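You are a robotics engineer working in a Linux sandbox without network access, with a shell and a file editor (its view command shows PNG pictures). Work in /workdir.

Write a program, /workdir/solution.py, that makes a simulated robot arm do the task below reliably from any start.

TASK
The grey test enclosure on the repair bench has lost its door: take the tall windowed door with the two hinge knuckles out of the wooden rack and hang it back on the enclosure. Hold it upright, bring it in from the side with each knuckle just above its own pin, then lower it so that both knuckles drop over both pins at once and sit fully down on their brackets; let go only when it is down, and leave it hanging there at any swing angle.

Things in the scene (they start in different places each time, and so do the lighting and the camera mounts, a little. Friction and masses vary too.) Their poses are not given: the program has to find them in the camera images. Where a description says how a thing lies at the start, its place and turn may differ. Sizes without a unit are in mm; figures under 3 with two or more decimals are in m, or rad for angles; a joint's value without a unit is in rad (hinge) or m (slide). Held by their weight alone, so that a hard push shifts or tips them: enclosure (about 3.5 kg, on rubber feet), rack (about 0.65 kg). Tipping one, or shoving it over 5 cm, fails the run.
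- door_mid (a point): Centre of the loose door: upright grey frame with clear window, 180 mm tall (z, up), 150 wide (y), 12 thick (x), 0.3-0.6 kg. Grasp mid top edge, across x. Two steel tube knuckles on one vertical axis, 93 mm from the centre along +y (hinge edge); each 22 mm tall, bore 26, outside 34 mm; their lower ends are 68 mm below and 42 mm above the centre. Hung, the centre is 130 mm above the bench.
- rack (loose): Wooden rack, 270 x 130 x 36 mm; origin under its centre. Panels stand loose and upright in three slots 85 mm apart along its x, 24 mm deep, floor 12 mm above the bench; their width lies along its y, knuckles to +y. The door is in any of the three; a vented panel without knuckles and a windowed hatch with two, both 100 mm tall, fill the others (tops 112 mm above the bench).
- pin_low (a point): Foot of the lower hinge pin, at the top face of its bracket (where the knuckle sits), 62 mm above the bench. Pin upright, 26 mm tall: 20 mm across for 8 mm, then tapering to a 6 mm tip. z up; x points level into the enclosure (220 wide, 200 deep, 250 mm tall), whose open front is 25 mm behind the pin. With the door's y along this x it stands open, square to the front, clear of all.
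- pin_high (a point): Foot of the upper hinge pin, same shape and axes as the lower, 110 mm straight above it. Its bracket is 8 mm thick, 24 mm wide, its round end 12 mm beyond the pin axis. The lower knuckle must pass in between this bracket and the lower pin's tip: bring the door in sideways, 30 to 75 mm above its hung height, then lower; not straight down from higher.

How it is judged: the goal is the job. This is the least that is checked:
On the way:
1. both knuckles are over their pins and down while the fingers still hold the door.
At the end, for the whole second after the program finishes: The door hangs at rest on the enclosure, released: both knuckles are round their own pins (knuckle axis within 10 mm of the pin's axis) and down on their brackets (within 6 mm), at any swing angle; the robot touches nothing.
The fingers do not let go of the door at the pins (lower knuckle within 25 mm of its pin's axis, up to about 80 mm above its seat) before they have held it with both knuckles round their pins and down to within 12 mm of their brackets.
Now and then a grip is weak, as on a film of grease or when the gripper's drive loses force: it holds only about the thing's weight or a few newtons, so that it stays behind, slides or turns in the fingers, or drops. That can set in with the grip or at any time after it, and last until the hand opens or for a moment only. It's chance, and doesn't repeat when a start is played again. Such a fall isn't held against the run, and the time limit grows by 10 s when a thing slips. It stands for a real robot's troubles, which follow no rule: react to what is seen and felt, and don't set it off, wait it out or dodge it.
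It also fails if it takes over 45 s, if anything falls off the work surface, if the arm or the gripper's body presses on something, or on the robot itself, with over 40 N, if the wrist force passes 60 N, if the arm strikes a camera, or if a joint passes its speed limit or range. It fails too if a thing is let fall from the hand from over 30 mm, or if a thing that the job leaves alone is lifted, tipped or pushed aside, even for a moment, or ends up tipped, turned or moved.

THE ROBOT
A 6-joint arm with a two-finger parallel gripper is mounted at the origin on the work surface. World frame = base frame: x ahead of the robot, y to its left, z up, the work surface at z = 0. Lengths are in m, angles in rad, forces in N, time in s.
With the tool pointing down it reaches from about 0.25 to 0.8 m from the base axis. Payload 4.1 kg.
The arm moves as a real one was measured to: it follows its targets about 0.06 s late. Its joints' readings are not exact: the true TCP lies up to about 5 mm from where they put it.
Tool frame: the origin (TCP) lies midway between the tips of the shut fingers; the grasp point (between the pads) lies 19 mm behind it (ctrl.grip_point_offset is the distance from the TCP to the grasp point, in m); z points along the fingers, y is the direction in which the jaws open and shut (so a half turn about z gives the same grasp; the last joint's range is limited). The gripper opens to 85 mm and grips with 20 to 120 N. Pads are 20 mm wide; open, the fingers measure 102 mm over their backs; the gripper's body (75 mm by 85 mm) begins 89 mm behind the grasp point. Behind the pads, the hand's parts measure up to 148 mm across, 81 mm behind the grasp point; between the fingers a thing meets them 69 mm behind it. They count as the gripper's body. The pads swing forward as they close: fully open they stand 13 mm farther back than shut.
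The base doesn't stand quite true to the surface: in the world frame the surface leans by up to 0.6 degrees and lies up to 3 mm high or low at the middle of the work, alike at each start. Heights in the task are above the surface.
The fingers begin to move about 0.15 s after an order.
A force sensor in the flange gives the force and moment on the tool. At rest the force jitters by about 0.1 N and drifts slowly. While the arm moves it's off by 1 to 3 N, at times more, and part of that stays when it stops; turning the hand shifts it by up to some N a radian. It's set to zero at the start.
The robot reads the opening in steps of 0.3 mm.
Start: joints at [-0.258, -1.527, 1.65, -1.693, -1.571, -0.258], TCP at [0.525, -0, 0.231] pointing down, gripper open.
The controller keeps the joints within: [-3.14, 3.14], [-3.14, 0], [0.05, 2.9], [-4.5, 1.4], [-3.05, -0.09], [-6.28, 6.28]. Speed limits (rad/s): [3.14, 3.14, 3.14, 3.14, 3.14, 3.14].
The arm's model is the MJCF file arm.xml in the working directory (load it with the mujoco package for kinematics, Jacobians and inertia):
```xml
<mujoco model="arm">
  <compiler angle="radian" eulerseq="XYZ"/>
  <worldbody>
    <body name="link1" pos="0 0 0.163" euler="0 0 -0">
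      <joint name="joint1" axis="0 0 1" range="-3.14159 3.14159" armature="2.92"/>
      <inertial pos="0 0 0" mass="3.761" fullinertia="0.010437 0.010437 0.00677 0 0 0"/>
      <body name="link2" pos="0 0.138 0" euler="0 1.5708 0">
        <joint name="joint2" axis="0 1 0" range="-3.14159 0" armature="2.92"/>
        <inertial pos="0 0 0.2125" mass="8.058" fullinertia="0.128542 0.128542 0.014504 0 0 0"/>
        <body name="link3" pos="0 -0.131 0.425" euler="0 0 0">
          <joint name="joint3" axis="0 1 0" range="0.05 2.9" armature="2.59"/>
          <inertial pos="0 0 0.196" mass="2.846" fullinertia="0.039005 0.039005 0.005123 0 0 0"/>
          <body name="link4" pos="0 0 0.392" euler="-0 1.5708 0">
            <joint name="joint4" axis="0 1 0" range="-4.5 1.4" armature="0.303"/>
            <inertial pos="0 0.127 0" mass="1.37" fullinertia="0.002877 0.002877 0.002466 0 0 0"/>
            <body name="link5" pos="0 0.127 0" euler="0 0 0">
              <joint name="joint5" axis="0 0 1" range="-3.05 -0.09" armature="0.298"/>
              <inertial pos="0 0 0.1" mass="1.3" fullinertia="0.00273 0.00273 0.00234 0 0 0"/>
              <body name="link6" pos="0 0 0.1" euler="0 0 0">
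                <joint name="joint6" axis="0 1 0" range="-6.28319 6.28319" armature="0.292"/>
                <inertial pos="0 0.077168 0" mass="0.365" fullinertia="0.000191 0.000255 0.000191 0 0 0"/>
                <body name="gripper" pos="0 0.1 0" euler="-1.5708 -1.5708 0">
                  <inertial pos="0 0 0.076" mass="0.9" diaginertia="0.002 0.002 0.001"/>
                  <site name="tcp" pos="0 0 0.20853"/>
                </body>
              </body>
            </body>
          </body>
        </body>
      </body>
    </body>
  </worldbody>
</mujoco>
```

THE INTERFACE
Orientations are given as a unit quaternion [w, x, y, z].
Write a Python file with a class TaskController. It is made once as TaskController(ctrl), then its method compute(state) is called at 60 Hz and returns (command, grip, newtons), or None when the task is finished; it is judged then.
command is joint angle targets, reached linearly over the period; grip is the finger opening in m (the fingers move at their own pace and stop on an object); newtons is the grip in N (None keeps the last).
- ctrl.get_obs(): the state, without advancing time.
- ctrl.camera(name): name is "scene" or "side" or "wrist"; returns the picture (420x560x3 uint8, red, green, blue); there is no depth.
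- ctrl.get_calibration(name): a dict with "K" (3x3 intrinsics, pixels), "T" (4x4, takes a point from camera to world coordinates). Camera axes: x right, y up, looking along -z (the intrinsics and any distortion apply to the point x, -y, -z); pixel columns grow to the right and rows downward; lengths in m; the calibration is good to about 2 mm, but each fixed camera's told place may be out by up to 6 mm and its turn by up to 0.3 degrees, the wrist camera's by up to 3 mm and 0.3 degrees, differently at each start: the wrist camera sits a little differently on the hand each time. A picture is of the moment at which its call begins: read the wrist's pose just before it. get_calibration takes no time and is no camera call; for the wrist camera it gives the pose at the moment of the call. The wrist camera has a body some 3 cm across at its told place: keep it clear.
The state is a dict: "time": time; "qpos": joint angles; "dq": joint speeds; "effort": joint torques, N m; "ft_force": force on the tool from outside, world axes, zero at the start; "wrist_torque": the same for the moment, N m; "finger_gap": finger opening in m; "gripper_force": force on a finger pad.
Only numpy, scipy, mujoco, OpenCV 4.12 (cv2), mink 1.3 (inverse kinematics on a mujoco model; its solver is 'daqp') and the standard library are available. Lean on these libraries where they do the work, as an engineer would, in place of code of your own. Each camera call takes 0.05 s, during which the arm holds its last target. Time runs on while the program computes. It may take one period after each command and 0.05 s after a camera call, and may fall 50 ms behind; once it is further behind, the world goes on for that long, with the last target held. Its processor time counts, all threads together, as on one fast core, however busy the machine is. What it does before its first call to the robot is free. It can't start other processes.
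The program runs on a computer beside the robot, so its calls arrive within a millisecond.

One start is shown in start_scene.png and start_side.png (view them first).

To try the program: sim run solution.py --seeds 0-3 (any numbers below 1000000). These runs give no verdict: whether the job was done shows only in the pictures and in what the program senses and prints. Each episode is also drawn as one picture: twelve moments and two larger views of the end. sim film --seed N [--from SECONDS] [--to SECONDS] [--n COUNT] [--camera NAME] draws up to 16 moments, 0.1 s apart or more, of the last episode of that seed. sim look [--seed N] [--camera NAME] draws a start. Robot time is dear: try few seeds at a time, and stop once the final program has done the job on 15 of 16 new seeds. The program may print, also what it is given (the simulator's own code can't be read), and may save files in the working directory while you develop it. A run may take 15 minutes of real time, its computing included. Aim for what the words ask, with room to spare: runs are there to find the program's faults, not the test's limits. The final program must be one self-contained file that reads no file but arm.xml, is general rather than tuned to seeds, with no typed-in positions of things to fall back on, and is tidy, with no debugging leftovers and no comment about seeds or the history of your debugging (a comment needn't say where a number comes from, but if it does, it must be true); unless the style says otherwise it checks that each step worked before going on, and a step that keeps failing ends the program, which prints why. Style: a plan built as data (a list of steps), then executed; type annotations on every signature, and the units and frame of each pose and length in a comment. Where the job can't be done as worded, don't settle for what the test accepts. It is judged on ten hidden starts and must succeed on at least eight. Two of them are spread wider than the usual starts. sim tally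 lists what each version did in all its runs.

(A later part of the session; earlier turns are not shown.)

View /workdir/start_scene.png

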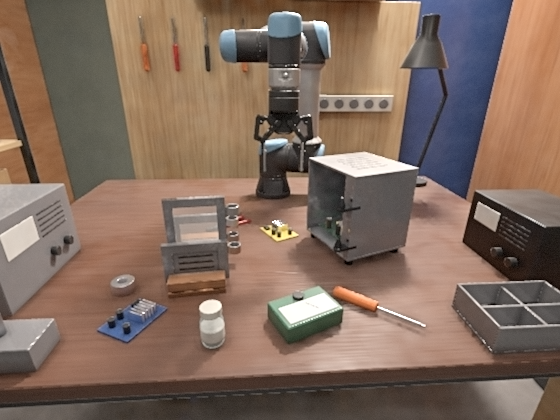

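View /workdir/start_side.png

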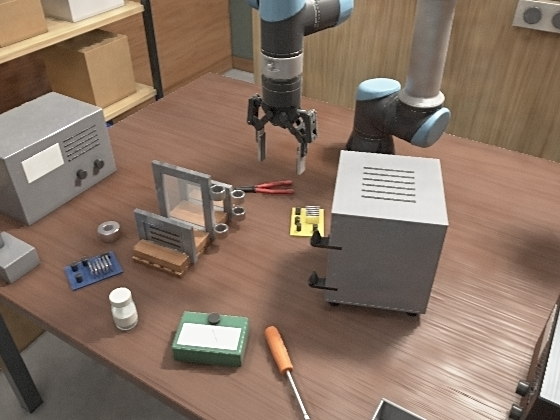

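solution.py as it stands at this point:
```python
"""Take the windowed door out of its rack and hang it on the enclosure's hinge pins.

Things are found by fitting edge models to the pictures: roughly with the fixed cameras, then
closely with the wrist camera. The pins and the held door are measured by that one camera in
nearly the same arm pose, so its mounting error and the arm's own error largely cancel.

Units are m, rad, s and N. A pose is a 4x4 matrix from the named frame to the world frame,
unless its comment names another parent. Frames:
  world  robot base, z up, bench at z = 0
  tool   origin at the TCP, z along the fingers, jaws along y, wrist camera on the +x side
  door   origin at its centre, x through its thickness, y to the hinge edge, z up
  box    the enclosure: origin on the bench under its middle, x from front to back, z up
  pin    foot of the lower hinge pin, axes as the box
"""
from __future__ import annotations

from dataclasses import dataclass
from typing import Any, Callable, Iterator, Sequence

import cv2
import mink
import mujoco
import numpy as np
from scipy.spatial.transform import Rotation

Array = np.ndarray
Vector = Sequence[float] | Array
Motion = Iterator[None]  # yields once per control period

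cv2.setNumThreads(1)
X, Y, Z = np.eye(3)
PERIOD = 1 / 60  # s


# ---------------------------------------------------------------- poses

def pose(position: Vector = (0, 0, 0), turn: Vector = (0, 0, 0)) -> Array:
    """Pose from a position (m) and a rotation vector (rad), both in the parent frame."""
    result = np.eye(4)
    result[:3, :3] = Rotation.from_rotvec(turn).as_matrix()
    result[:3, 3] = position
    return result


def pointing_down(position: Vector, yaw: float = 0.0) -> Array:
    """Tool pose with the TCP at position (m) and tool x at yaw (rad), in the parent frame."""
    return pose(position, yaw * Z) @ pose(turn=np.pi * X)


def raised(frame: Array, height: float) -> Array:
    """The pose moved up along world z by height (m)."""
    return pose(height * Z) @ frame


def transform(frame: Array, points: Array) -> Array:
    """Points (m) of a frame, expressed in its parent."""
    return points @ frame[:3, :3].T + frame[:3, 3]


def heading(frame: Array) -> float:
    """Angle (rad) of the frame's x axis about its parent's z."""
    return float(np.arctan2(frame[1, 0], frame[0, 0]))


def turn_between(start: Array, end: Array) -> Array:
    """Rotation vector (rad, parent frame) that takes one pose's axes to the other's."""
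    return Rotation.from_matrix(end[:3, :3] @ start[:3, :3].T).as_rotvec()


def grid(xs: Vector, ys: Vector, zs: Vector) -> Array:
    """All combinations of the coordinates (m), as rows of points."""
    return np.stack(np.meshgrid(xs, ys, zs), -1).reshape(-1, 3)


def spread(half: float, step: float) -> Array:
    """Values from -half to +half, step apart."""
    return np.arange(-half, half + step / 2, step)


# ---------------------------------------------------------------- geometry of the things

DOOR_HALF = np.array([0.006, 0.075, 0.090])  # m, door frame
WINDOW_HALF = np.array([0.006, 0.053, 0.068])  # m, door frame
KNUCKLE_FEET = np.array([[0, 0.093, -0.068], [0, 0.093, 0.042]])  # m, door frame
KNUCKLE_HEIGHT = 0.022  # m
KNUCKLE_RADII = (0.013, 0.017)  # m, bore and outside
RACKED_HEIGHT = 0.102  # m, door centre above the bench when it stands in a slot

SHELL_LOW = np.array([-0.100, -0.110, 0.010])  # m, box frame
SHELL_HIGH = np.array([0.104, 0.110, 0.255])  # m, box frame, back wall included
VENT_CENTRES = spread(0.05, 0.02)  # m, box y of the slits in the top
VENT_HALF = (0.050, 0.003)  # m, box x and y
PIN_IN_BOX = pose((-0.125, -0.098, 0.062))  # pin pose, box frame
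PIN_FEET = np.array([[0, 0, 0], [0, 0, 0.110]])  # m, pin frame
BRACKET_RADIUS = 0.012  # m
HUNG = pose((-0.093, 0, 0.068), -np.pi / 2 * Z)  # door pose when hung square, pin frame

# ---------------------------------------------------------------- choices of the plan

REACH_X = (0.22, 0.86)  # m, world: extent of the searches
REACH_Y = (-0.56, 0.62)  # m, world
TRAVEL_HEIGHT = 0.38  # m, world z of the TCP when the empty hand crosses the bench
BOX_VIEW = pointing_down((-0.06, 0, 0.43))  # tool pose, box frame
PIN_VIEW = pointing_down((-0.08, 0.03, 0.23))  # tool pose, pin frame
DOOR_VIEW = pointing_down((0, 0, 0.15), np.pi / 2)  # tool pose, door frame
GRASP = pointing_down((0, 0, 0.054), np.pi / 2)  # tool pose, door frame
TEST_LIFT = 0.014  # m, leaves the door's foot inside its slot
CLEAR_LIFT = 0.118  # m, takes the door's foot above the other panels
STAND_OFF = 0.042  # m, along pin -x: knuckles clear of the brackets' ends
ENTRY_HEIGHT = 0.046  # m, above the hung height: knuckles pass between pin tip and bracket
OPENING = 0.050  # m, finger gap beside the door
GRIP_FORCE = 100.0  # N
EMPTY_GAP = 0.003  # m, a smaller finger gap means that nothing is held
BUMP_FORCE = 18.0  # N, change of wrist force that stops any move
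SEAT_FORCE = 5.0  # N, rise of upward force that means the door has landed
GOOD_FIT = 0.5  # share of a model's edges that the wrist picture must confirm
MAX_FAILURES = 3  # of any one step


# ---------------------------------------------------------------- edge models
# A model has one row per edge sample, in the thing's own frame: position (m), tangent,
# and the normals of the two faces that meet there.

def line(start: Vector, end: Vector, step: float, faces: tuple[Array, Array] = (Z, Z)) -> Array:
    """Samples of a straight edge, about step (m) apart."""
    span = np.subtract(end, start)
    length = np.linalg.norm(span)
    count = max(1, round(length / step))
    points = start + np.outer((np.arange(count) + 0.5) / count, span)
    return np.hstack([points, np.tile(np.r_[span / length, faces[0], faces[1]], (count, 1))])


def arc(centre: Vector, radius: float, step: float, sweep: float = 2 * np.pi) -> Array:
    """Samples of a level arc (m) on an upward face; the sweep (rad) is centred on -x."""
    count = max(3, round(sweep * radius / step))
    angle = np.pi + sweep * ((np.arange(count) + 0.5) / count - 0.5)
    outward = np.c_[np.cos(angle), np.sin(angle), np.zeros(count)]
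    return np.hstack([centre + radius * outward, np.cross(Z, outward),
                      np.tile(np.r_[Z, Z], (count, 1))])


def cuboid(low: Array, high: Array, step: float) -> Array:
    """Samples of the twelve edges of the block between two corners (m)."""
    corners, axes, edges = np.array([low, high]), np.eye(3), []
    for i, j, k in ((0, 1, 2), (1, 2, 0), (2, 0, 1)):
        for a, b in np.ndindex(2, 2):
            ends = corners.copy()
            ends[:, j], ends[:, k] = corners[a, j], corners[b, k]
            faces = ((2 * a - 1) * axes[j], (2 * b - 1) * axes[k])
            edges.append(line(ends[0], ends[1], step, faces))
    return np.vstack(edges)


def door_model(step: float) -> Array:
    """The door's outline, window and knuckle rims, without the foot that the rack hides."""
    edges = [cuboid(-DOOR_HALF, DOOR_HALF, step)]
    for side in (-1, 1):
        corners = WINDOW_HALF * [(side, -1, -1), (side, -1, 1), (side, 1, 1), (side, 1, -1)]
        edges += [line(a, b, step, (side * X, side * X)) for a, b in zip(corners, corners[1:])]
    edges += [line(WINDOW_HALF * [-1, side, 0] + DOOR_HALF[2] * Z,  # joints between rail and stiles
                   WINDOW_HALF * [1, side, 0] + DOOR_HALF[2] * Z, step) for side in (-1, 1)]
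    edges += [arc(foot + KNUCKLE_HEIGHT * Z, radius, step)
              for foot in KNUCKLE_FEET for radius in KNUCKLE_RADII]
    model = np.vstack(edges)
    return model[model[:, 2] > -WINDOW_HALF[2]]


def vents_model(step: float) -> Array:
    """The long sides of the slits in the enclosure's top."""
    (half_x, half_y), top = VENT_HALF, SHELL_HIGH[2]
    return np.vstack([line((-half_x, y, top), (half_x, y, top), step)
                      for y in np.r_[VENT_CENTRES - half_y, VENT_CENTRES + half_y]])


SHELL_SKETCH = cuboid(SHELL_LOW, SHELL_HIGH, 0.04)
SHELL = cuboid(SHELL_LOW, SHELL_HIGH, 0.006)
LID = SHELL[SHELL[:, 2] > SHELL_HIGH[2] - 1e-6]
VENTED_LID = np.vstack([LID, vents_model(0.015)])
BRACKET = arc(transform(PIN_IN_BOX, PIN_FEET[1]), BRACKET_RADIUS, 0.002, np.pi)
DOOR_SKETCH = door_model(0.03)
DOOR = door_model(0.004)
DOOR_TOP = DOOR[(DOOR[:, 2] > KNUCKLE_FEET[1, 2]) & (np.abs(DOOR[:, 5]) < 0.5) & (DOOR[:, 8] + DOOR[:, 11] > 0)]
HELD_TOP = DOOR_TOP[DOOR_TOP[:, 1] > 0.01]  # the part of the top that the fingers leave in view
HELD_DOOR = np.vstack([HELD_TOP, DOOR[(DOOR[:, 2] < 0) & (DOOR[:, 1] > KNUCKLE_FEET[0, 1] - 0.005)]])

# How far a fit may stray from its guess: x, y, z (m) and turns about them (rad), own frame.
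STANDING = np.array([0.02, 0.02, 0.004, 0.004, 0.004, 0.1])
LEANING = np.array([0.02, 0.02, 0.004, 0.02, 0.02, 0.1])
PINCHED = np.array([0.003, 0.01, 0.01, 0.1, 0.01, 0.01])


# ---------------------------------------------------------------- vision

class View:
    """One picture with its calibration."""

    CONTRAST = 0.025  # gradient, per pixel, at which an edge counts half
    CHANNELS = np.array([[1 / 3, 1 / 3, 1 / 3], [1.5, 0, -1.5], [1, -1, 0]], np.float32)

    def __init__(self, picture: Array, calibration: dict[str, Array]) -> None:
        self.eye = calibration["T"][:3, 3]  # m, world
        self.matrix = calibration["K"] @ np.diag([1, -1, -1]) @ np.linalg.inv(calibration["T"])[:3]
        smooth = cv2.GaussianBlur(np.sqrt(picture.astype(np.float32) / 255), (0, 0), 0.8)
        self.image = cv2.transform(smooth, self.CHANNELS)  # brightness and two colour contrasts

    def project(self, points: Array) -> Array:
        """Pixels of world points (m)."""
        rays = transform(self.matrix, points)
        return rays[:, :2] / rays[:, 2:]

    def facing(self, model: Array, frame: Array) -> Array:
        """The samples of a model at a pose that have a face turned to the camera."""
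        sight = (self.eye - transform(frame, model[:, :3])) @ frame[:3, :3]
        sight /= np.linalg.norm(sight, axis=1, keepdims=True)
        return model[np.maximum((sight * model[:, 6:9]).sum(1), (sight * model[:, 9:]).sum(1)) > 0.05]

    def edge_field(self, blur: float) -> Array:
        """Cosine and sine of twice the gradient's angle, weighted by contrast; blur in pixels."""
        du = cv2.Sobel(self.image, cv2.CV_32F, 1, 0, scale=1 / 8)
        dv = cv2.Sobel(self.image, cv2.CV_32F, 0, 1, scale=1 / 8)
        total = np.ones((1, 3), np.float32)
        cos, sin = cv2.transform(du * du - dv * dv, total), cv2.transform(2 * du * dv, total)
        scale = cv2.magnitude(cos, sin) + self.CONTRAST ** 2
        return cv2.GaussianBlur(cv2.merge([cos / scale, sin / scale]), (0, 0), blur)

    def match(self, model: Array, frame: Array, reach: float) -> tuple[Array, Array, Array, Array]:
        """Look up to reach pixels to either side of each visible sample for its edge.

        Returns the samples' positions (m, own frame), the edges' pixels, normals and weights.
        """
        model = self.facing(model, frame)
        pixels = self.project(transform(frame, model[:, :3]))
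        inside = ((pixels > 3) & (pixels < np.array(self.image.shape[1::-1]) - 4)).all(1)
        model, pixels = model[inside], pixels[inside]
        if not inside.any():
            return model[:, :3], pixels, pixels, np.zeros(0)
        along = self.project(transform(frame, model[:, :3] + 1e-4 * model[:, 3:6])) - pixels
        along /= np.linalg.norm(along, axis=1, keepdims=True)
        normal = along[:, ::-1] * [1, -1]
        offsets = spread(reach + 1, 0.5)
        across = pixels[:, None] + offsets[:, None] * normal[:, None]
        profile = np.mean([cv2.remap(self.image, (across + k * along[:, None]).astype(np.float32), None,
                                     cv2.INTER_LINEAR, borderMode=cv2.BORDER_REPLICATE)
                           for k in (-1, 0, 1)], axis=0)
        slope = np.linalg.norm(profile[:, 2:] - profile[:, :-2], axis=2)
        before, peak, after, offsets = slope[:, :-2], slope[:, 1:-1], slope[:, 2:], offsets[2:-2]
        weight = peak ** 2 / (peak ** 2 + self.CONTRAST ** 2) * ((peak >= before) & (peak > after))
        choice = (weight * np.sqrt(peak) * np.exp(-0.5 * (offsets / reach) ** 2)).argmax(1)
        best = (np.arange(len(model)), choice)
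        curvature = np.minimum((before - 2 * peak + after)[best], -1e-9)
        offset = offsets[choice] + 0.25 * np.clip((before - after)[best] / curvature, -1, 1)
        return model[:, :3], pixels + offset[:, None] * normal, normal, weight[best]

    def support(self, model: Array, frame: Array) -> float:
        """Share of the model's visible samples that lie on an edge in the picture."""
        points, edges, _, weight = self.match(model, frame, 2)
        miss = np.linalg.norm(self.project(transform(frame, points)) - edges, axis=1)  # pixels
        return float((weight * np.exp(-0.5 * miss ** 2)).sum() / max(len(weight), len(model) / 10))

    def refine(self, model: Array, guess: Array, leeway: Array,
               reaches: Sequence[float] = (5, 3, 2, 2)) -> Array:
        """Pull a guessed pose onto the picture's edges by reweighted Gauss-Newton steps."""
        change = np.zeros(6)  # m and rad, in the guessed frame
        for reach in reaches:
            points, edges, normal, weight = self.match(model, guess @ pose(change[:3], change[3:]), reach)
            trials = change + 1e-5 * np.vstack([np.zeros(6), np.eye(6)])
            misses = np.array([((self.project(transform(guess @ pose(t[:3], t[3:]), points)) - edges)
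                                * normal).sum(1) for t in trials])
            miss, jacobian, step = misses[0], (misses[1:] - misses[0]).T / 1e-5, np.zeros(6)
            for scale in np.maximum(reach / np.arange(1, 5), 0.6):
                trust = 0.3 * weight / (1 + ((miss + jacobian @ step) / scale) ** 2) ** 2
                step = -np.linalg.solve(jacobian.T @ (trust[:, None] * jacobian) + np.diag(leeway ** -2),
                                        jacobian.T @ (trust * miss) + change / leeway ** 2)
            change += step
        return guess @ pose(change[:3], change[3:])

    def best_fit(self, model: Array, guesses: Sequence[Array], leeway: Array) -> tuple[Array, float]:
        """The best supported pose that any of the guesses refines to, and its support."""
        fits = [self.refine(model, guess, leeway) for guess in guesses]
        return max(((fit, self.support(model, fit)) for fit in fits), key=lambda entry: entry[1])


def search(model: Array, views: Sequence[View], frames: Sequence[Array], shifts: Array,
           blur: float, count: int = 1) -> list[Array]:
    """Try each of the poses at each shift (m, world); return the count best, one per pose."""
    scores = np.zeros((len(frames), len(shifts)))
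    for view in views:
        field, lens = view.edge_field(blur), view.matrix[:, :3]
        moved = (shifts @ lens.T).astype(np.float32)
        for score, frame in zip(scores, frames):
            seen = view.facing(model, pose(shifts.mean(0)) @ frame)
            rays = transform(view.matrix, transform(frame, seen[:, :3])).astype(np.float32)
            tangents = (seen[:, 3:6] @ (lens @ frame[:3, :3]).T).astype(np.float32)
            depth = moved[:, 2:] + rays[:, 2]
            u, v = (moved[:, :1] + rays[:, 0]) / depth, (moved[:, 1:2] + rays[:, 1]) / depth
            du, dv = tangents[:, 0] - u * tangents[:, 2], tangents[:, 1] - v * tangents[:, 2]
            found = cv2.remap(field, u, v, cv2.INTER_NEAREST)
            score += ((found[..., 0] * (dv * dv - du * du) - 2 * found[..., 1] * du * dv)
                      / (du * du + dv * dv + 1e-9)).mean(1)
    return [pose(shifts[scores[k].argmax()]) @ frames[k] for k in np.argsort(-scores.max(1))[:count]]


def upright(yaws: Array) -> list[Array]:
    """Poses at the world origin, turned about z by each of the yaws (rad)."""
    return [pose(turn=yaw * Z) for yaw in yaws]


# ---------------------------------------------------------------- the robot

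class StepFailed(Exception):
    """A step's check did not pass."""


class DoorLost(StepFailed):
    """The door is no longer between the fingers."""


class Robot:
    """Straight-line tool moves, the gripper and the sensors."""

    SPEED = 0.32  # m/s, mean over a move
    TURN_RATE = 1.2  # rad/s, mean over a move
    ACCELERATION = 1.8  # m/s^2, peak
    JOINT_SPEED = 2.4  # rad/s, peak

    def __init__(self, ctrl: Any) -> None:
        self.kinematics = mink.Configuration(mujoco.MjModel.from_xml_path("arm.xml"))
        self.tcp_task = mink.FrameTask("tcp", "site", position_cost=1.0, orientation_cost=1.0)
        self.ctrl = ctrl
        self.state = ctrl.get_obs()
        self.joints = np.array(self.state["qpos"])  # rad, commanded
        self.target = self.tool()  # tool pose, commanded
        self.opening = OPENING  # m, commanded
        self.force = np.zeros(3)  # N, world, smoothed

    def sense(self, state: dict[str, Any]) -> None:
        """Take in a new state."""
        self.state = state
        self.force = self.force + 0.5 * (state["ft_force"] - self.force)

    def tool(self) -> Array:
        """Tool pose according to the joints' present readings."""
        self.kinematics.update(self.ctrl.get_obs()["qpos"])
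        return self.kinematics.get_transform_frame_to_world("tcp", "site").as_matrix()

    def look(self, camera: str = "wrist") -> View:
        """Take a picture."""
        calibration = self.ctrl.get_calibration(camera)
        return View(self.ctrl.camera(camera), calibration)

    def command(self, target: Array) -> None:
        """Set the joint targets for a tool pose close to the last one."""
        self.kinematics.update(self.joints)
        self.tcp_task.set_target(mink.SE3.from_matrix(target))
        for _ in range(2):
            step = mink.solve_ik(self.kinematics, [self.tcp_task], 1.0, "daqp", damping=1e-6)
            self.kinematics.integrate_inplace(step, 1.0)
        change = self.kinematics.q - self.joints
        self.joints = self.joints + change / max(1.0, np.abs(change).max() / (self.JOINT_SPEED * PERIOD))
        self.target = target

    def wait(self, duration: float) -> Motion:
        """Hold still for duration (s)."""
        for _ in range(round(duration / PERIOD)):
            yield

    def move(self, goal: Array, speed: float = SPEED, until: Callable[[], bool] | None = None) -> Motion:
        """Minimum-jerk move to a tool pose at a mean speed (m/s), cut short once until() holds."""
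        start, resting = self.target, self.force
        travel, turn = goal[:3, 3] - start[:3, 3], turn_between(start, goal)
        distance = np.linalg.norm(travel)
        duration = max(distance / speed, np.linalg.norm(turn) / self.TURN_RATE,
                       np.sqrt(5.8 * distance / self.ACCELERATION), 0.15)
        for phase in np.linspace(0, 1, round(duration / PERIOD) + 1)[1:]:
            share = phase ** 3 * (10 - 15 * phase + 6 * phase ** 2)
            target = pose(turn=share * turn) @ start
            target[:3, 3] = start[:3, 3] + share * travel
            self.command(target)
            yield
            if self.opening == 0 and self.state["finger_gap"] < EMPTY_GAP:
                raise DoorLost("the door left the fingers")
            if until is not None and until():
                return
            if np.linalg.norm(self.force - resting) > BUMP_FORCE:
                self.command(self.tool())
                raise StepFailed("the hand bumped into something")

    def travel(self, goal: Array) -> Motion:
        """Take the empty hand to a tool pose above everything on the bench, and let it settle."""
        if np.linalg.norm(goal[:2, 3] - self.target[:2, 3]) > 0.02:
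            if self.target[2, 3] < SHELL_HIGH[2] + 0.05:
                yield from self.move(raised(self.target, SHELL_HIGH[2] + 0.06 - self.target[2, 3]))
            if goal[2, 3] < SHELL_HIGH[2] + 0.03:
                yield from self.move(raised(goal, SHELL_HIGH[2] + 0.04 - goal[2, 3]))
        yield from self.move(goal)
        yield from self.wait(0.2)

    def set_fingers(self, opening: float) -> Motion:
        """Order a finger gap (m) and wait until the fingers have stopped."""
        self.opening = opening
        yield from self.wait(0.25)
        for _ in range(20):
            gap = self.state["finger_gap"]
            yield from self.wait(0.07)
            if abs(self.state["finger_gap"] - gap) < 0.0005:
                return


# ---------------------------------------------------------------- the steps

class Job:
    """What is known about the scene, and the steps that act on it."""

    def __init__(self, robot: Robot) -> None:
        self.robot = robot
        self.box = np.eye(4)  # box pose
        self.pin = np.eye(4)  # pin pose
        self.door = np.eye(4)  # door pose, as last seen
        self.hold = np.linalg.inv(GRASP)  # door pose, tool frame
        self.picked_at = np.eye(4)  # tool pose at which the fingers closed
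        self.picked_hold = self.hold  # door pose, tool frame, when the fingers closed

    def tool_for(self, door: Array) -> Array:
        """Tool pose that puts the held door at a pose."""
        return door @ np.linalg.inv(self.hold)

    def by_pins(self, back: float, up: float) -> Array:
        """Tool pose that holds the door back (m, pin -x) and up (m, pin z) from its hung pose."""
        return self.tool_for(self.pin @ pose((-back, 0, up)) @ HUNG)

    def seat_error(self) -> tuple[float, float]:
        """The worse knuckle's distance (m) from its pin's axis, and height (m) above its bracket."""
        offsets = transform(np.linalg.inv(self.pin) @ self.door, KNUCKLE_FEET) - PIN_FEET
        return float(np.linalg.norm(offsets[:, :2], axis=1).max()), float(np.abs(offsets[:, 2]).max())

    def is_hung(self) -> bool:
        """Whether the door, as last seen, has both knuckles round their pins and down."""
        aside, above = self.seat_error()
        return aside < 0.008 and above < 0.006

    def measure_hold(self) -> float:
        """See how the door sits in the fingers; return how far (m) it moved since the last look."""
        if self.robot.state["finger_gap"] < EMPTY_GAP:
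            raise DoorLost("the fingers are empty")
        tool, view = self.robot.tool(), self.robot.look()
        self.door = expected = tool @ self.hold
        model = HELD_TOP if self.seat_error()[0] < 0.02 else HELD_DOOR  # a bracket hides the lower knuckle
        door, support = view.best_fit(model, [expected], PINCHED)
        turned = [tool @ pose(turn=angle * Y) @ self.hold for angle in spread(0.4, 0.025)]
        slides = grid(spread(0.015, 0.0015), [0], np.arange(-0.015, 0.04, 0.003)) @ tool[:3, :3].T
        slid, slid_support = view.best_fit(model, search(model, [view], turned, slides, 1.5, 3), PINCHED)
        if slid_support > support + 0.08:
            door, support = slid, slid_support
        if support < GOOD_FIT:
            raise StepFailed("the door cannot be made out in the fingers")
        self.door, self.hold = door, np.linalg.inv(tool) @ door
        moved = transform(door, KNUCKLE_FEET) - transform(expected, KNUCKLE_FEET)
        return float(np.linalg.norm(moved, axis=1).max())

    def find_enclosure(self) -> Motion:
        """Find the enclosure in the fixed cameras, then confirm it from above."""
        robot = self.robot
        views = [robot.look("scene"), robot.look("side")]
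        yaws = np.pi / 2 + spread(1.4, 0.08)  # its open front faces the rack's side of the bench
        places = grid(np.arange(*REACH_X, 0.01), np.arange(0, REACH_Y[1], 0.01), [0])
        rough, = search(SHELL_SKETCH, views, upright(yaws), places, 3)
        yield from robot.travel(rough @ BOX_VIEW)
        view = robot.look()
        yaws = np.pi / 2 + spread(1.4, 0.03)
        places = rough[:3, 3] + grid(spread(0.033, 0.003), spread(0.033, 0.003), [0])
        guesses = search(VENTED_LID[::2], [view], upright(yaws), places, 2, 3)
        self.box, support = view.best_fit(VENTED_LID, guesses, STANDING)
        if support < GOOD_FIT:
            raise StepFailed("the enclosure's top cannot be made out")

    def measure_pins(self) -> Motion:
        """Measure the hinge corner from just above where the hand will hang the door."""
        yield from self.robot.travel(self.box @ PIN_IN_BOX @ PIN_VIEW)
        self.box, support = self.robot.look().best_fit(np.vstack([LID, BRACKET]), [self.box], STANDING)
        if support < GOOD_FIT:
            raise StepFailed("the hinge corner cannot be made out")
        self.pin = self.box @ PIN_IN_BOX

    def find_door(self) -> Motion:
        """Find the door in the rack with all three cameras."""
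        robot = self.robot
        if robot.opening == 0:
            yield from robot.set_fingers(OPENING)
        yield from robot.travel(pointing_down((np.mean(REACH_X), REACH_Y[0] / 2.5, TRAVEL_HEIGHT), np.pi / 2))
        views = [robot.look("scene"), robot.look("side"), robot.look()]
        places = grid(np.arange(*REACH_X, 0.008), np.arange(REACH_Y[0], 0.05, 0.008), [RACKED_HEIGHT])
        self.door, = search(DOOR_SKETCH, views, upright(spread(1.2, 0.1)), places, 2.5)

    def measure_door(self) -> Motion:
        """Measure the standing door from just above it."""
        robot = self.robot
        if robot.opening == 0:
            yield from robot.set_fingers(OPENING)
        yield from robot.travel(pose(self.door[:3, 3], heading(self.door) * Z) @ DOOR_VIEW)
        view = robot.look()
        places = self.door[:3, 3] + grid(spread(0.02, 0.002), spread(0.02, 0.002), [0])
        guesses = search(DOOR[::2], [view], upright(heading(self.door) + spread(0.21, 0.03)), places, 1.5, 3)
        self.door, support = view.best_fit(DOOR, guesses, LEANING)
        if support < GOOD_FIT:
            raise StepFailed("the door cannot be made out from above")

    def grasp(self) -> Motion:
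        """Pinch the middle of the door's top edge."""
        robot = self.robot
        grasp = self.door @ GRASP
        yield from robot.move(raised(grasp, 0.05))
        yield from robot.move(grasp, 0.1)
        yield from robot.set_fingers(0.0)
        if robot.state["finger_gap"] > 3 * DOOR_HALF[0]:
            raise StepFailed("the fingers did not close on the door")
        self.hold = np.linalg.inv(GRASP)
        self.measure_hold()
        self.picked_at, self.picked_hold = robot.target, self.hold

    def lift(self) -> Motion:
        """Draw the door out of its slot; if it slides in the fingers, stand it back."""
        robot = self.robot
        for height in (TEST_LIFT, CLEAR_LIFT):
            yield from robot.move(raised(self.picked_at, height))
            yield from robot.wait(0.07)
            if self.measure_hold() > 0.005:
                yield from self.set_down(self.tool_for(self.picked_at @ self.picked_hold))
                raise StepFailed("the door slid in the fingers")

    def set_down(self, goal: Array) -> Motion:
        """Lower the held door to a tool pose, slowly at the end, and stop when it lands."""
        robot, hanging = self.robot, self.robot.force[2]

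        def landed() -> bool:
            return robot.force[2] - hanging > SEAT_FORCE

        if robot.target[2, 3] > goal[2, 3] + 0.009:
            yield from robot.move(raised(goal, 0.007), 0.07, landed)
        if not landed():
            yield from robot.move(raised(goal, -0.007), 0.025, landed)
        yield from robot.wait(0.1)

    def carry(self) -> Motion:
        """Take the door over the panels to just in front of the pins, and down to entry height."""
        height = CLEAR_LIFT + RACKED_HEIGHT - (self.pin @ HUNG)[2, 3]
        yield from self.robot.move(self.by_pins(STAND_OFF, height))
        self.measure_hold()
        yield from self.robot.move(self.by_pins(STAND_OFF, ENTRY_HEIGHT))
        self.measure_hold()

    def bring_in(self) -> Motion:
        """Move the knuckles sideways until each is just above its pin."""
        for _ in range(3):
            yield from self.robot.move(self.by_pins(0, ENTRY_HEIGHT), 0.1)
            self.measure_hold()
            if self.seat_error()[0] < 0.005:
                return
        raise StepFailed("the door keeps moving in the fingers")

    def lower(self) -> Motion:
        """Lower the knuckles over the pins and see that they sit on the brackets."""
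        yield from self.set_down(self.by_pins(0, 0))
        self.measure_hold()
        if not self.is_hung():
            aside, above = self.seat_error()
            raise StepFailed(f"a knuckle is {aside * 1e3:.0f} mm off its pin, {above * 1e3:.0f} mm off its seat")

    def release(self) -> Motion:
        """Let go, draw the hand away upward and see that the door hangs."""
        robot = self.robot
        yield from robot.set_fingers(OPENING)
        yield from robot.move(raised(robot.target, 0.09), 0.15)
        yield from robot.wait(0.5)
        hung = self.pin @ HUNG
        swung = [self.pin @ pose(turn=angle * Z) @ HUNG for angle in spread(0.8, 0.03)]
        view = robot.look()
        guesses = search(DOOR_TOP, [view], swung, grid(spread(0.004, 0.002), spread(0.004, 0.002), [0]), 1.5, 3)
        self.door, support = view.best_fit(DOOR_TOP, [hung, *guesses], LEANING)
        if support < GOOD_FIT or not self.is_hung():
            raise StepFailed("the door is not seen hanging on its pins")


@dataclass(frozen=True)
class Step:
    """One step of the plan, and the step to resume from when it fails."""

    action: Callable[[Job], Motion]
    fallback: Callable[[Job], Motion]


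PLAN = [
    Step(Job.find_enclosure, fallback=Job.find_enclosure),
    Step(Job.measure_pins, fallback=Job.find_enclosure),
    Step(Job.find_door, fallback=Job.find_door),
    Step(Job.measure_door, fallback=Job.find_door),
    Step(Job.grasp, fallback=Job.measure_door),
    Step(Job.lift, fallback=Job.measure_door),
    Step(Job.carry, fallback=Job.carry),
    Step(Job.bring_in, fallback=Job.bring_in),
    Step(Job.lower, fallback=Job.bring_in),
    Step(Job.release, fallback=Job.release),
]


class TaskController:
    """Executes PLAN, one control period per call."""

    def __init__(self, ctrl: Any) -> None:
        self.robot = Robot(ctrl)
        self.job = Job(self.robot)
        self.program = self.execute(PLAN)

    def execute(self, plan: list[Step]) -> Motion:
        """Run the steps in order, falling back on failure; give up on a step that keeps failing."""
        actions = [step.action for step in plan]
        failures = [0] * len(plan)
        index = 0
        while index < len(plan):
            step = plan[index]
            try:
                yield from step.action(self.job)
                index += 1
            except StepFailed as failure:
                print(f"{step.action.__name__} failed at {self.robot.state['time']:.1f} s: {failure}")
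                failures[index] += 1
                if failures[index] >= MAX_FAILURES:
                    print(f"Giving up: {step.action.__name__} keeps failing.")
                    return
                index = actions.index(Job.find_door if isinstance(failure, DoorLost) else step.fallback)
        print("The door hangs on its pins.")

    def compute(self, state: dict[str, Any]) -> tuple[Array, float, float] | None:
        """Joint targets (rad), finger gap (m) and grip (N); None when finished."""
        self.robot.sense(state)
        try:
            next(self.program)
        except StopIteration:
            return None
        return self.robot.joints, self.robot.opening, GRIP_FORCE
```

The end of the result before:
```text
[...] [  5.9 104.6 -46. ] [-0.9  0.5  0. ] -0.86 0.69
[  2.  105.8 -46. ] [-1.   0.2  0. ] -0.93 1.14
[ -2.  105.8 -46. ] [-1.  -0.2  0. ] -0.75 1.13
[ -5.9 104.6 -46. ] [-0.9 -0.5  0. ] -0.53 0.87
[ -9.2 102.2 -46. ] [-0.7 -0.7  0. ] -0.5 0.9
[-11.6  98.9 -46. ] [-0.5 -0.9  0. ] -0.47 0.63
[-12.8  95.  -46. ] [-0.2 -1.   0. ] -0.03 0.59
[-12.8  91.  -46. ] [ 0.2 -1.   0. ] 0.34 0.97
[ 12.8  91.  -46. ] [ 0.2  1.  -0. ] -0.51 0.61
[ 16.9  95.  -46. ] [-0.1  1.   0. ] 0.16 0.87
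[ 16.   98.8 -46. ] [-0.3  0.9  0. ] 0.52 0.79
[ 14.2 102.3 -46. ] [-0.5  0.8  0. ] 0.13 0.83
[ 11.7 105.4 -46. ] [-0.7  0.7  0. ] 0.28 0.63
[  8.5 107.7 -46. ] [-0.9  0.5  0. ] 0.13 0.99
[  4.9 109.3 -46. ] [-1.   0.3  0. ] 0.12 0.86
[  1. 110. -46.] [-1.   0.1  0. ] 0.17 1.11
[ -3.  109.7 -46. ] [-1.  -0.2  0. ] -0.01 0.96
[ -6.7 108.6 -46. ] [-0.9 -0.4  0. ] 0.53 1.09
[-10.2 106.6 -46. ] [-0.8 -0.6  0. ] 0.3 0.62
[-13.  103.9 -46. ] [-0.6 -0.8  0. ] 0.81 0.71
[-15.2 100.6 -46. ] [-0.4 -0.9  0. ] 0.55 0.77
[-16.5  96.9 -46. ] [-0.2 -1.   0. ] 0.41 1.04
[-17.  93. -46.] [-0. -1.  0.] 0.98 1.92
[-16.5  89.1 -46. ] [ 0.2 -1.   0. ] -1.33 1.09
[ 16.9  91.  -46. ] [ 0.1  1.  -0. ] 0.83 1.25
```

```bash
cd /workdir; python - <<'E'
s=open('solution.py').read()
def rep(a,b):
    global s
    assert s.count(a)==1,a
    s=s.replace(a,b)
def between(a,b,new):
    global s
    i=s.index(a);j=s.index(b,i);s=s[:i]+new+s[j:]
rep("KNUCKLE_RADII = (0.013, 0.017)  # m, bore and outside","KNUCKLE_RADII = (0.0135, 0.0166)  # m, where the rim's inner and outer edges show")
rep("PINCHED = np.array([0.003, 0.01, 0.01, 0.1, 0.01, 0.01])","PINCHED = np.array([0.002, 0.001, 0.002, 0.002, 0.004, 0.01])\nSLIDING = np.array([0.002, 0.01, 0.01, 0.1, 0.004, 0.004])")
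rep('''def upright(yaws''','''def track(model: Array, view: View, tool: Array, hold: Array) -> tuple[Array, float]:
    """Pose and support of the held door, which last had the pose hold in the tool frame.

    A slide or a turn between the pads is believed only if it explains the picture clearly better.
    """
    still = view.best_fit(model, [tool @ hold], PINCHED)
    turned = [tool @ pose(turn=angle * Y) @ hold for angle in spread(0.4, 0.025)]
    slides = grid(spread(0.015, 0.0015), [0], np.arange(-0.021, 0.04, 0.003)) @ tool[:3, :3].T
    slid = view.best_fit(model, [tool @ hold, *search(model, [view], turned, slides, 1.2, 5)], SLIDING)
    return slid if slid[1] > still[1] + 0.06 else still


def upright(yaws''')
between("        door, support = view.best_fit(model, [expected], PINCHED)","        if support < GOOD_FIT:","        door, support = track(model, view, tool, self.hold)\n")
open('solution.py','w').write(s)
E
cat > t6.py <<'E'
from solution import *
import pickle,glob,time
np.set_printoptions(precision=1,suppress=True,linewidth=200)
rng=np.random.default_rng(0);E={0:[],1:[]};t=0
for f in sorted(glob.glob('d/r_*.pkl')):
    L=pickle.load(open(f,'rb'));S=[s for s in L['shots'] if s['fits']]
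    cfg=mink.Configuration(mujoco.MjModel.from_xml_path('arm.xml'));ts=np.array([l[0]['time'] for l in L['log']])
    cfg.update(L['log'][np.abs(ts-S[3]['t']).argmin()][0]['qpos']);tool=cfg.get_transform_frame_to_world('tcp','site').as_matrix();C=np.linalg.inv(S[3]['T'])@tool
    hold=np.linalg.inv(tool)@S[2]['fits'][-1][1];o=[]
    for k,s in enumerate(S[3:10]):
        if len(s['fits'][0][0])>200: break
        v=View(s['im'],s);tool=s['T']@C;top=len(s['fits'][0][0])==85;m=HELD_TOP if top else HELD_DOOR
        T,sc=track(m,v,tool,hold);d=(transform(np.linalg.inv(tool@hold)@T,KNUCKLE_FEET)-KNUCKLE_FEET)[0]*1e3;hold=np.linalg.inv(tool)@T;o.append(f'{d}{sc:.2f}')
        if k in (2,4,5):
          for _ in range(3):
            P=pose([rng.uniform(-.004,.004),0,-rng.uniform(0,.018)],rng.uniform(-.12,.12)*Y)
            t0=time.process_time();T2,sc=track(m,v,tool,P@hold);t=time.process_time()-t0
            E[top].append(np.abs(transform(np.linalg.inv(T)@T2,KNUCKLE_FEET)-KNUCKLE_FEET)[0]*1e3)
    print(*o)
for k in E: print(np.percentile(E[k],[50,90,97,100],axis=0))
print(t)
E
python t6.py
```

```text
[-0.7  0.6 -0.3]0.78 [ 0.  -0.  -0.2]0.80 [ 0.2  0.  -0.4]0.77 [-0.1  0.1 -0.1]0.81 [-0.  -0.  -0.3]0.82 [-0.   0.1 -0.2]0.82 [-0.2  0.9  0.6]0.77
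[ 0.4  0.1 -0.5]0.76 [ 0.2  0.  -0.3]0.76 [ 0.1 -0.1  0. ]0.75 [-0.1  0.2 -0.5]0.74 [ 0.   0.  -0.5]0.73 [ 0.2  0.1 -0.2]0.71 [-0.1 12.1  2.2]0.74
[ 0.3  0.3 -0.2]0.81 [-0.1 -0.1 -0.3]0.81 [-0.1 -0.  -0.2]0.80 [ 0.  -0.   0.6]0.82 [ 0.  -0.1  0.4]0.70 [-0.   6.3  3.2]0.71 [ 0.1 -3.9 -2. ]0.73
[0.4 0.6 0.9]0.75 [-0.  -0.   0.3]0.77 [-0.1  0.   0.2]0.80 [-0.1 -0.   0.7]0.82 [-0.  -0.1  0.2]0.82 [0.1 0.  0.1]0.81 [-0.   0.7  1. ]0.78
[-1.7  0.2 -0.2]0.75 [ 0.1 -0.1 -0.3]0.76 [-0.1  0.  -0.2]0.80 [0.  0.1 0.3]0.84 [-0.   0.   0.2]0.69 [-0.   0.5  1. ]0.64 [ 0.  -0.5 -0.5]0.68
[-1.7 -0.1 -4.3]0.79 [-0.  -0.1 -0.3]0.81 [-0.   0.  -0.1]0.85 [0.1 0.1 0.6]0.85 [ 0.  -0.1  0.2]0.86 [-0.1 -0.5 -0.9]0.80 [-0.2  0.6  0.7]0.81
[ 0.3  0.2 -0.6]0.75 [ 0.3  0.  -0.6]0.75 [ 0.   0.1 -0.2]0.74 [-0.   0.1  0.1]0.78 [ 0.1 -0.1 -0. ]0.79 [ 0.  -0.1  0. ]0.78 [-0.1  0.5  1. ]0.77
[-0.5  0.4  0.3]0.76 [ 0.1 -0.  -0. ]0.76 [ 0.1 -0.  -0. ]0.76 [-0.   0.1 -0.2]0.81 [ 0.  -0.1 -0.2]0.80 [ 0.   0.1 -0.1]0.78 [-0.1  0.9  0.8]0.74
[ 0.5  0.3 -0.3]0.80 [ 0.1 -0.  -0.3]0.81 [ 0.   0.  -0.1]0.79 [-0.   0.1  0.4]0.84 [ 0.1 -0.1 -0. ]0.83 [0.  0.  0.1]0.86 [-0.2  0.5  1. ]0.76
[-0.3  0.3 -0.7]0.76 [-0.   0.  -0.6]0.75 [-0.   0.1 -0.6]0.74 [ 0.   0.2 -0. ]0.77 [ 0.  -0.1 -0. ]0.78 [ 0.   0.1 -0.1]0.77 [-0.1  0.9  0.7]0.72
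[-0.2  0.4 -0.1]0.74 [ 0.1 -0.  -0.2]0.75 [ 0.1  0.1 -0.5]0.72
[0.2 0.3 0.2]0.75 [ 0.  -0.  -0.1]0.72 [-0.  -0.1  0.1]0.72 [ 0.2  0.2 -0.2]0.68 [-0.1 -0.1 -0.1]0.70 [-0.   0.1 -0.1]0.65 [-0.1  1.1  0.7]0.68
[ 0.   0.1 -0.5]0.77 [ 0.3  0.1 -0.6]0.77 [ 0.1  0.1 -0.6]0.77 [ 0.   0.2 -0.2]0.83 [ 0.  -0.  -0.3]0.71 [-0.2  0.6  0.9]0.67 [ 0.3 -0.5 -0.7]0.72
[ 0.9 -0.1  0.3]0.78 [ 0.2 -0.   0.4]0.80 [0.  0.  0.1]0.80 [0.  0.1 0.6]0.82 [ 0.  -0.1  0.2]0.83 [-0.  -0.1  0. ]0.81 [-0.2  0.6  0.8]0.76
[-0.9  0.4  0.9]0.76 [ 0.2 -0.1  0.5]0.76 [ 0.1 -0.   0.2]0.78 [0.1 0.1 0.2]0.77 [-0.  -0.  -0.4]0.78 [ 0.1  0.1 -0.1]0.74 [-0.1 10.8  1.9]0.80
[[ 0.   0.2  0.3]
 [ 0.1  1.8  1.8]
 [ 0.1 11.4  2.2]
 [ 0.2 14.7  2.8]]
[[0.  2.7 0.8]
 [0.  7.4 2.2]
 [0.1 8.3 2.8]
 [0.1 8.8 4. ]]
0.03499255000000012
```

```bash
cd /workdir; python - <<'E'
s=open('solution.py').read()
def rep(a,b):
    global s
    assert s.count(a)==1,a
    s=s.replace(a,b)
def between(a,b,new):
    global s
    i=s.index(a);j=s.index(b,i);s=s[:i]+new+s[j:]
between("HELD_DOOR =","\n# How far",'''LOWER_RIM = np.vstack([arc(KNUCKLE_FEET[0] + KNUCKLE_HEIGHT * Z, radius, 0.002) for radius in KNUCKLE_RADII])
HELD_DOOR = np.vstack([HELD_TOP, LOWER_RIM[LOWER_RIM[:, 1] > KNUCKLE_FEET[0, 1]]])
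''')
rep("SLIDING = np.array([0.002, 0.01, 0.01, 0.1, 0.004, 0.004])","SLIDING = np.array([0.002, 0.01, 0.01, 0.005, 0.004, 0.004])\nTURNING = np.array([0.002, 0.01, 0.01, 0.1, 0.004, 0.004])")
between("def track(","def upright(",'''def track(view: View, tool: Array, hold: Array, lower_hidden: bool) -> tuple[Array, float]:
    """Pose and support of the held door, which last had the pose hold in the tool frame.

    A slip between the pads is believed only if it explains the picture clearly better.
    A turn can be told from a slide only while the lower knuckle is in view.
    """
    model, leeway, turn = (HELD_TOP, SLIDING, 0.0) if lower_hidden else (HELD_DOOR, TURNING, 0.4)
    still = view.best_fit(model, [tool @ hold], PINCHED)
    turned = [tool @ pose(turn=angle * Y) @ hold for angle in spread(turn, 0.02)]
    slides = grid(spread(0.015, 0.001), [0], np.arange(-0.021, 0.04, 0.003)) @ tool[:3, :3].T
    slipped = view.best_fit(model, [tool @ hold, *search(model, [view], turned, slides, 1.2, 5)], leeway)
    return slipped if slipped[1] > still[1] + 0.05 else still


''')
open('solution.py','w').write(s)
E
sed -i 's/track(m,v,tool,hold)/track(v,tool,hold,top)/; s/track(m,v,tool,P@hold)/track(v,tool,P@hold,top)/; s/rng.uniform(-.12,.12)\*Y/rng.uniform(-.12,.12)*Y*(not top)/; s/top=len(s\[.fits.\]\[0\]\[0\])==85/top=k>=5 or (k>=4 and f[4:9] in ("43354","46054","62628"))/' t6.py; python t6.py; python show.py 46472 6 8.7 6
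```

View /workdir/m.png

```text
[-0.7  0.5 -0.4]0.80 [ 0.1 -0.1 -0.2]0.82 [ 0.2  0.  -0.4]0.80 [-0.1  0.1 -0. ]0.83 [ 0.  -0.2 -0.1]0.83 [-0.   0.2 -0.2]0.81 [-0.2  0.9  0.6]0.77
[ 0.4  0.1 -0.5]0.80 [ 0.3  0.  -0.4]0.79 [ 0.  -0.1  0. ]0.78 [-0.1  0.2 -0.5]0.77 [ 0.  -0.  -0.5]0.76 [ 0.2  0.1 -0.2]0.71 [-0.1  0.9  0.5]0.65
[ 0.2  0.2 -0.2]0.84 [ 0.  -0.1 -0.4]0.84 [-0.   0.  -0.2]0.83 [0.1 0.  0.7]0.84 [-0.  -0.1  0.3]0.80 [-0.   0.3  1.4]0.79 [ 0.  -0.4 -0.1]0.81
[0.3 0.6 0.9]0.78 [ 0.1 -0.1  0.3]0.79 [-0.1 -0.   0.1]0.82 [-0.1 -0.   0.7]0.84 [-0.  -0.1  0.2]0.85 [0.1 0.  0.1]0.81 [-0.   0.7  1. ]0.77
[-1.5  0.2 -0.3]0.78 [ 0.1 -0.1 -0.4]0.79 [-0.1  0.1 -0.2]0.80 [0.  0.1 0.3]0.86 [0.  0.  0.3]0.84 [-0.   0.5  1. ]0.78 [ 0.  -0.5 -0.5]0.83
[-1.6 -0.1 -4.3]0.82 [-0.  -0.1 -0.3]0.84 [-0.1  0.  -0.1]0.87 [0.1 0.1 0.6]0.87 [ 0.  -0.1  0.2]0.87 [-0.1 -0.5 -0.8]0.79 [-0.2  0.6  0.6]0.81
[ 0.3  0.2 -0.6]0.79 [ 0.4  0.  -0.7]0.79 [ 0.   0.1 -0.3]0.78 [-0.   0.2  0.1]0.82 [ 0.1 -0.1 -0.1]0.82 [ 0.  -0.1  0. ]0.78 [-0.1  0.6  1. ]0.77
[-0.5  0.4  0.4]0.80 [ 0.1 -0.1 -0.1]0.80 [ 0.1 -0.1 -0.1]0.79 [-0.   0.1 -0.1]0.84 [ 0.  -0.1 -0.1]0.83 [ 0.   0.1 -0.1]0.78 [-0.1  1.   0.7]0.74
[ 0.4  0.2 -0.3]0.83 [ 0.2 -0.  -0.3]0.84 [ 0.   0.  -0.1]0.82 [-0.   0.1  0.3]0.86 [ 0.1 -0.1 -0. ]0.84 [0.  0.  0.1]0.86 [-0.2  0.5  1. ]0.75
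[-0.3  0.3 -0.7]0.79 [-0.   0.  -0.6]0.79 [ 0.   0.  -0.7]0.77 [-0.   0.2 -0. ]0.79 [ 0.  -0.1 -0.1]0.80 [ 0.   0.  -0.1]0.77 [-0.1  0.8  0.7]0.72
[-0.2  0.4 -0.2]0.77 [ 0.1 -0.  -0.4]0.78 [ 0.   0.1 -0.4]0.75
[0.2 0.3 0.2]0.78 [ 0.  -0.  -0.1]0.75 [ 0.  -0.1  0.1]0.73 [ 0.2  0.1 -0.3]0.72 [-0.  -0.1 -0.1]0.73 [-0.   0.1 -0.1]0.65 [-0.1  1.1  0.7]0.68
[-0.   0.1 -0.5]0.80 [ 0.3  0.  -0.7]0.81 [ 0.1  0.1 -0.6]0.80 [ 0.   0.2 -0.2]0.85 [ 0.  -0.  -0.3]0.83 [-0.1  0.6  0.9]0.77 [ 0.2 -0.5 -0.7]0.82
[ 0.8 -0.   0.3]0.81 [0.3 0.  0.4]0.83 [ 0.  -0.   0.1]0.82 [0.  0.1 0.7]0.84 [ 0.  -0.1  0.1]0.85 [-0.  -0.1  0. ]0.81 [-0.2  0.6  0.8]0.76
[-0.7  0.5  0.8]0.79 [ 0.2 -0.2  0.5]0.80 [ 0.1 -0.   0.1]0.81 [0.  0.1 0.1]0.79 [-0.  -0.  -0.3]0.81 [ 0.1  0.1 -0. ]0.74 [-0.   0.8  0.5]0.73
[[0.  0.1 0.2]
 [0.1 0.3 1.8]
 [0.1 0.3 2.7]
 [0.1 0.4 3. ]]
[[0.  0.1 0.5]
 [0.  0.3 2.5]
 [0.1 0.3 2.5]
 [0.1 0.4 2.6]]
0.012197304999999048
6.03 [ 461.7 -325.7  296.9] [4.1 5.6 4.3] [-0.4 -1.7 -1.2] [ 0.09 -0.23 -0.  ] 50.1 0
6.12 [ 460. -328.  295.] [0.2 0.5 0.2] [-0.6 -2.4 -1. ] [ 0.07 -0.15  0.  ] 50.1 0
6.22 [ 460.  -328.   289.5] [-0.1 -0.2  4.4] [-0.3 -1.3  1.5] [ 0. -0. -0.] 50.1 0
6.33 [ 460.  -328.   269.9] [ 0.2 -0.3 12.2] [ 1.1 -1.7  0.8] [0.   0.   0.01] 50.1 0
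6.42 [ 460.  -328.   253.9] [-0.   0.   7.6] [ 0.3 -2.3 -1.8] [ 0.  0. -0.] 50.1 0
6.53 [ 460. -328.  252.] [-0.3  0.3 -0.1] [ 0.3 -1.5 -0.8] [0.01 0.   0.01] 50.1 0
6.62 [ 460. -328.  252.] [-0.   0.  -0.2] [ 0.6 -1.3  0.6] [0.01 0.01 0.01] 50.1 0
6.78 [ 459.9 -328.1  251.8] [0.1 0.1 0.2] [ 0.3 -1.7  0.3] [0.   0.   0.02] 50.1 0
6.88 [ 457.7 -331.2  242.3] [1.8 2.1 7. ] [ 1.1 -0.7  2.6] [-0.03  0.11  0.02] 50.1 0
6.97 [ 452.7 -338.   221.8] [ 3.2  3.7 12.2] [ 0.5 -1.8  1.1] [-0.01  0.05  0.01] 50.1 0
7.08 [ 449.2 -342.8  207.5] [1.6 2.4 6.6] [ 1.1 -1.8 -2.3] [ 0.06 -0.08  0.01] 50.1 0
7.17 [ 448.8 -343.3  205.7] [-0.2  0.3 -0. ] [ 0.4 -1.7 -1.4] [ 0.05 -0.03  0.  ] 50.1 0
7.28 [ 448.8 -343.3  199.7] [ 0.  -0.1  4.2] [ 0.5 -2.1  1.8] [-0.01 -0.    0.  ] 50.1 0
7.38 [ 448.8 -343.3  183.9] [ 0.2 -0.3  9.8] [ 0.1 -1.3  1.2] [0.02 0.01 0.01] 50.1 0
7.47 [ 448.8 -343.3  166.3] [ 0.1 -0.1  9.6] [ 0.6 -0.9 -0.4] [ 0.02 -0.    0.01] 50.1 0
7.58 [ 448.8 -343.3  156.8] [-0.2  0.2  4.1] [-0.5 -1.8 -1.5] [0.02 0.04 0.05] 50.1 0
7.67 [ 448.8 -343.3  155.8] [-0.2  0.2 -0.1] [ 0.8 -1.6 -0.2] [0.02 0.02 0.02] 50.1 0
7.78 [ 448.8 -343.3  155.8] [-0.   0.  -0.1] [ 1.  -1.7  0.4] [0.02 0.01 0.02] 50.1 0
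7.88 [ 448.8 -343.3  155.8] [ 0.  0. -0.] [ 0.7 -1.8  0.3] [0.03 0.02 0.01] 39.0 0
7.97 [ 448.8 -343.3  155.8] [ 0.  0. -0.] [ 0.5 -1.7 -0. ] [0.02 0.02 0.01] 24.1 0
8.07 [ 448.8 -343.3  155.8] [ 0.2 -0.1  0.2] [ 0.3 -1.1  6.7] [-0.15  0.14  0.  ] 9.8 53
8.22 [ 448.8 -343.3  155.9] [ 0.3 -0.2  0.4] [ 1.3 -1.1  3.7] [-0.32  0.16  0.02] 7.6 100
8.32 [ 448.8 -343.3  163.8] [-0.2  0.3 -5.9] [ 0.9 -1.8 -5.4] [-0.36 -0.01  0.05] 7.6 99
8.43 [ 448.8 -343.3  169.8] [-0.   0.1 -2.4] [-0.1 -1.6 -1.2] [ 0.07 -0.01  0.01] 7.6 100
8.57 [ 448.8 -343.3  170. ] [-0.1  0.1 -0.4] [ 0.3 -1.3 -3.9] [-0.06 -0.    0.03] 7.6 100
8.68 [ 448.8 -343.3  178.4] [-0.2  0.3 -6.6] [ 1.  -1.8 -6.2] [-0.33 -0.01  0.05] 7.6 99
fit 6.69 [ 449.  -343.4  101.8] [-14.82  -0.19  -0.02] 0.78
fit 8.16 [ 448.8 -340.8   68.9] [-14.84  -0.23   1.29] 0.48
fit 8.49 [ 447.  -342.8  109.4] [-14.78  -0.35   0.02] 0.69
```

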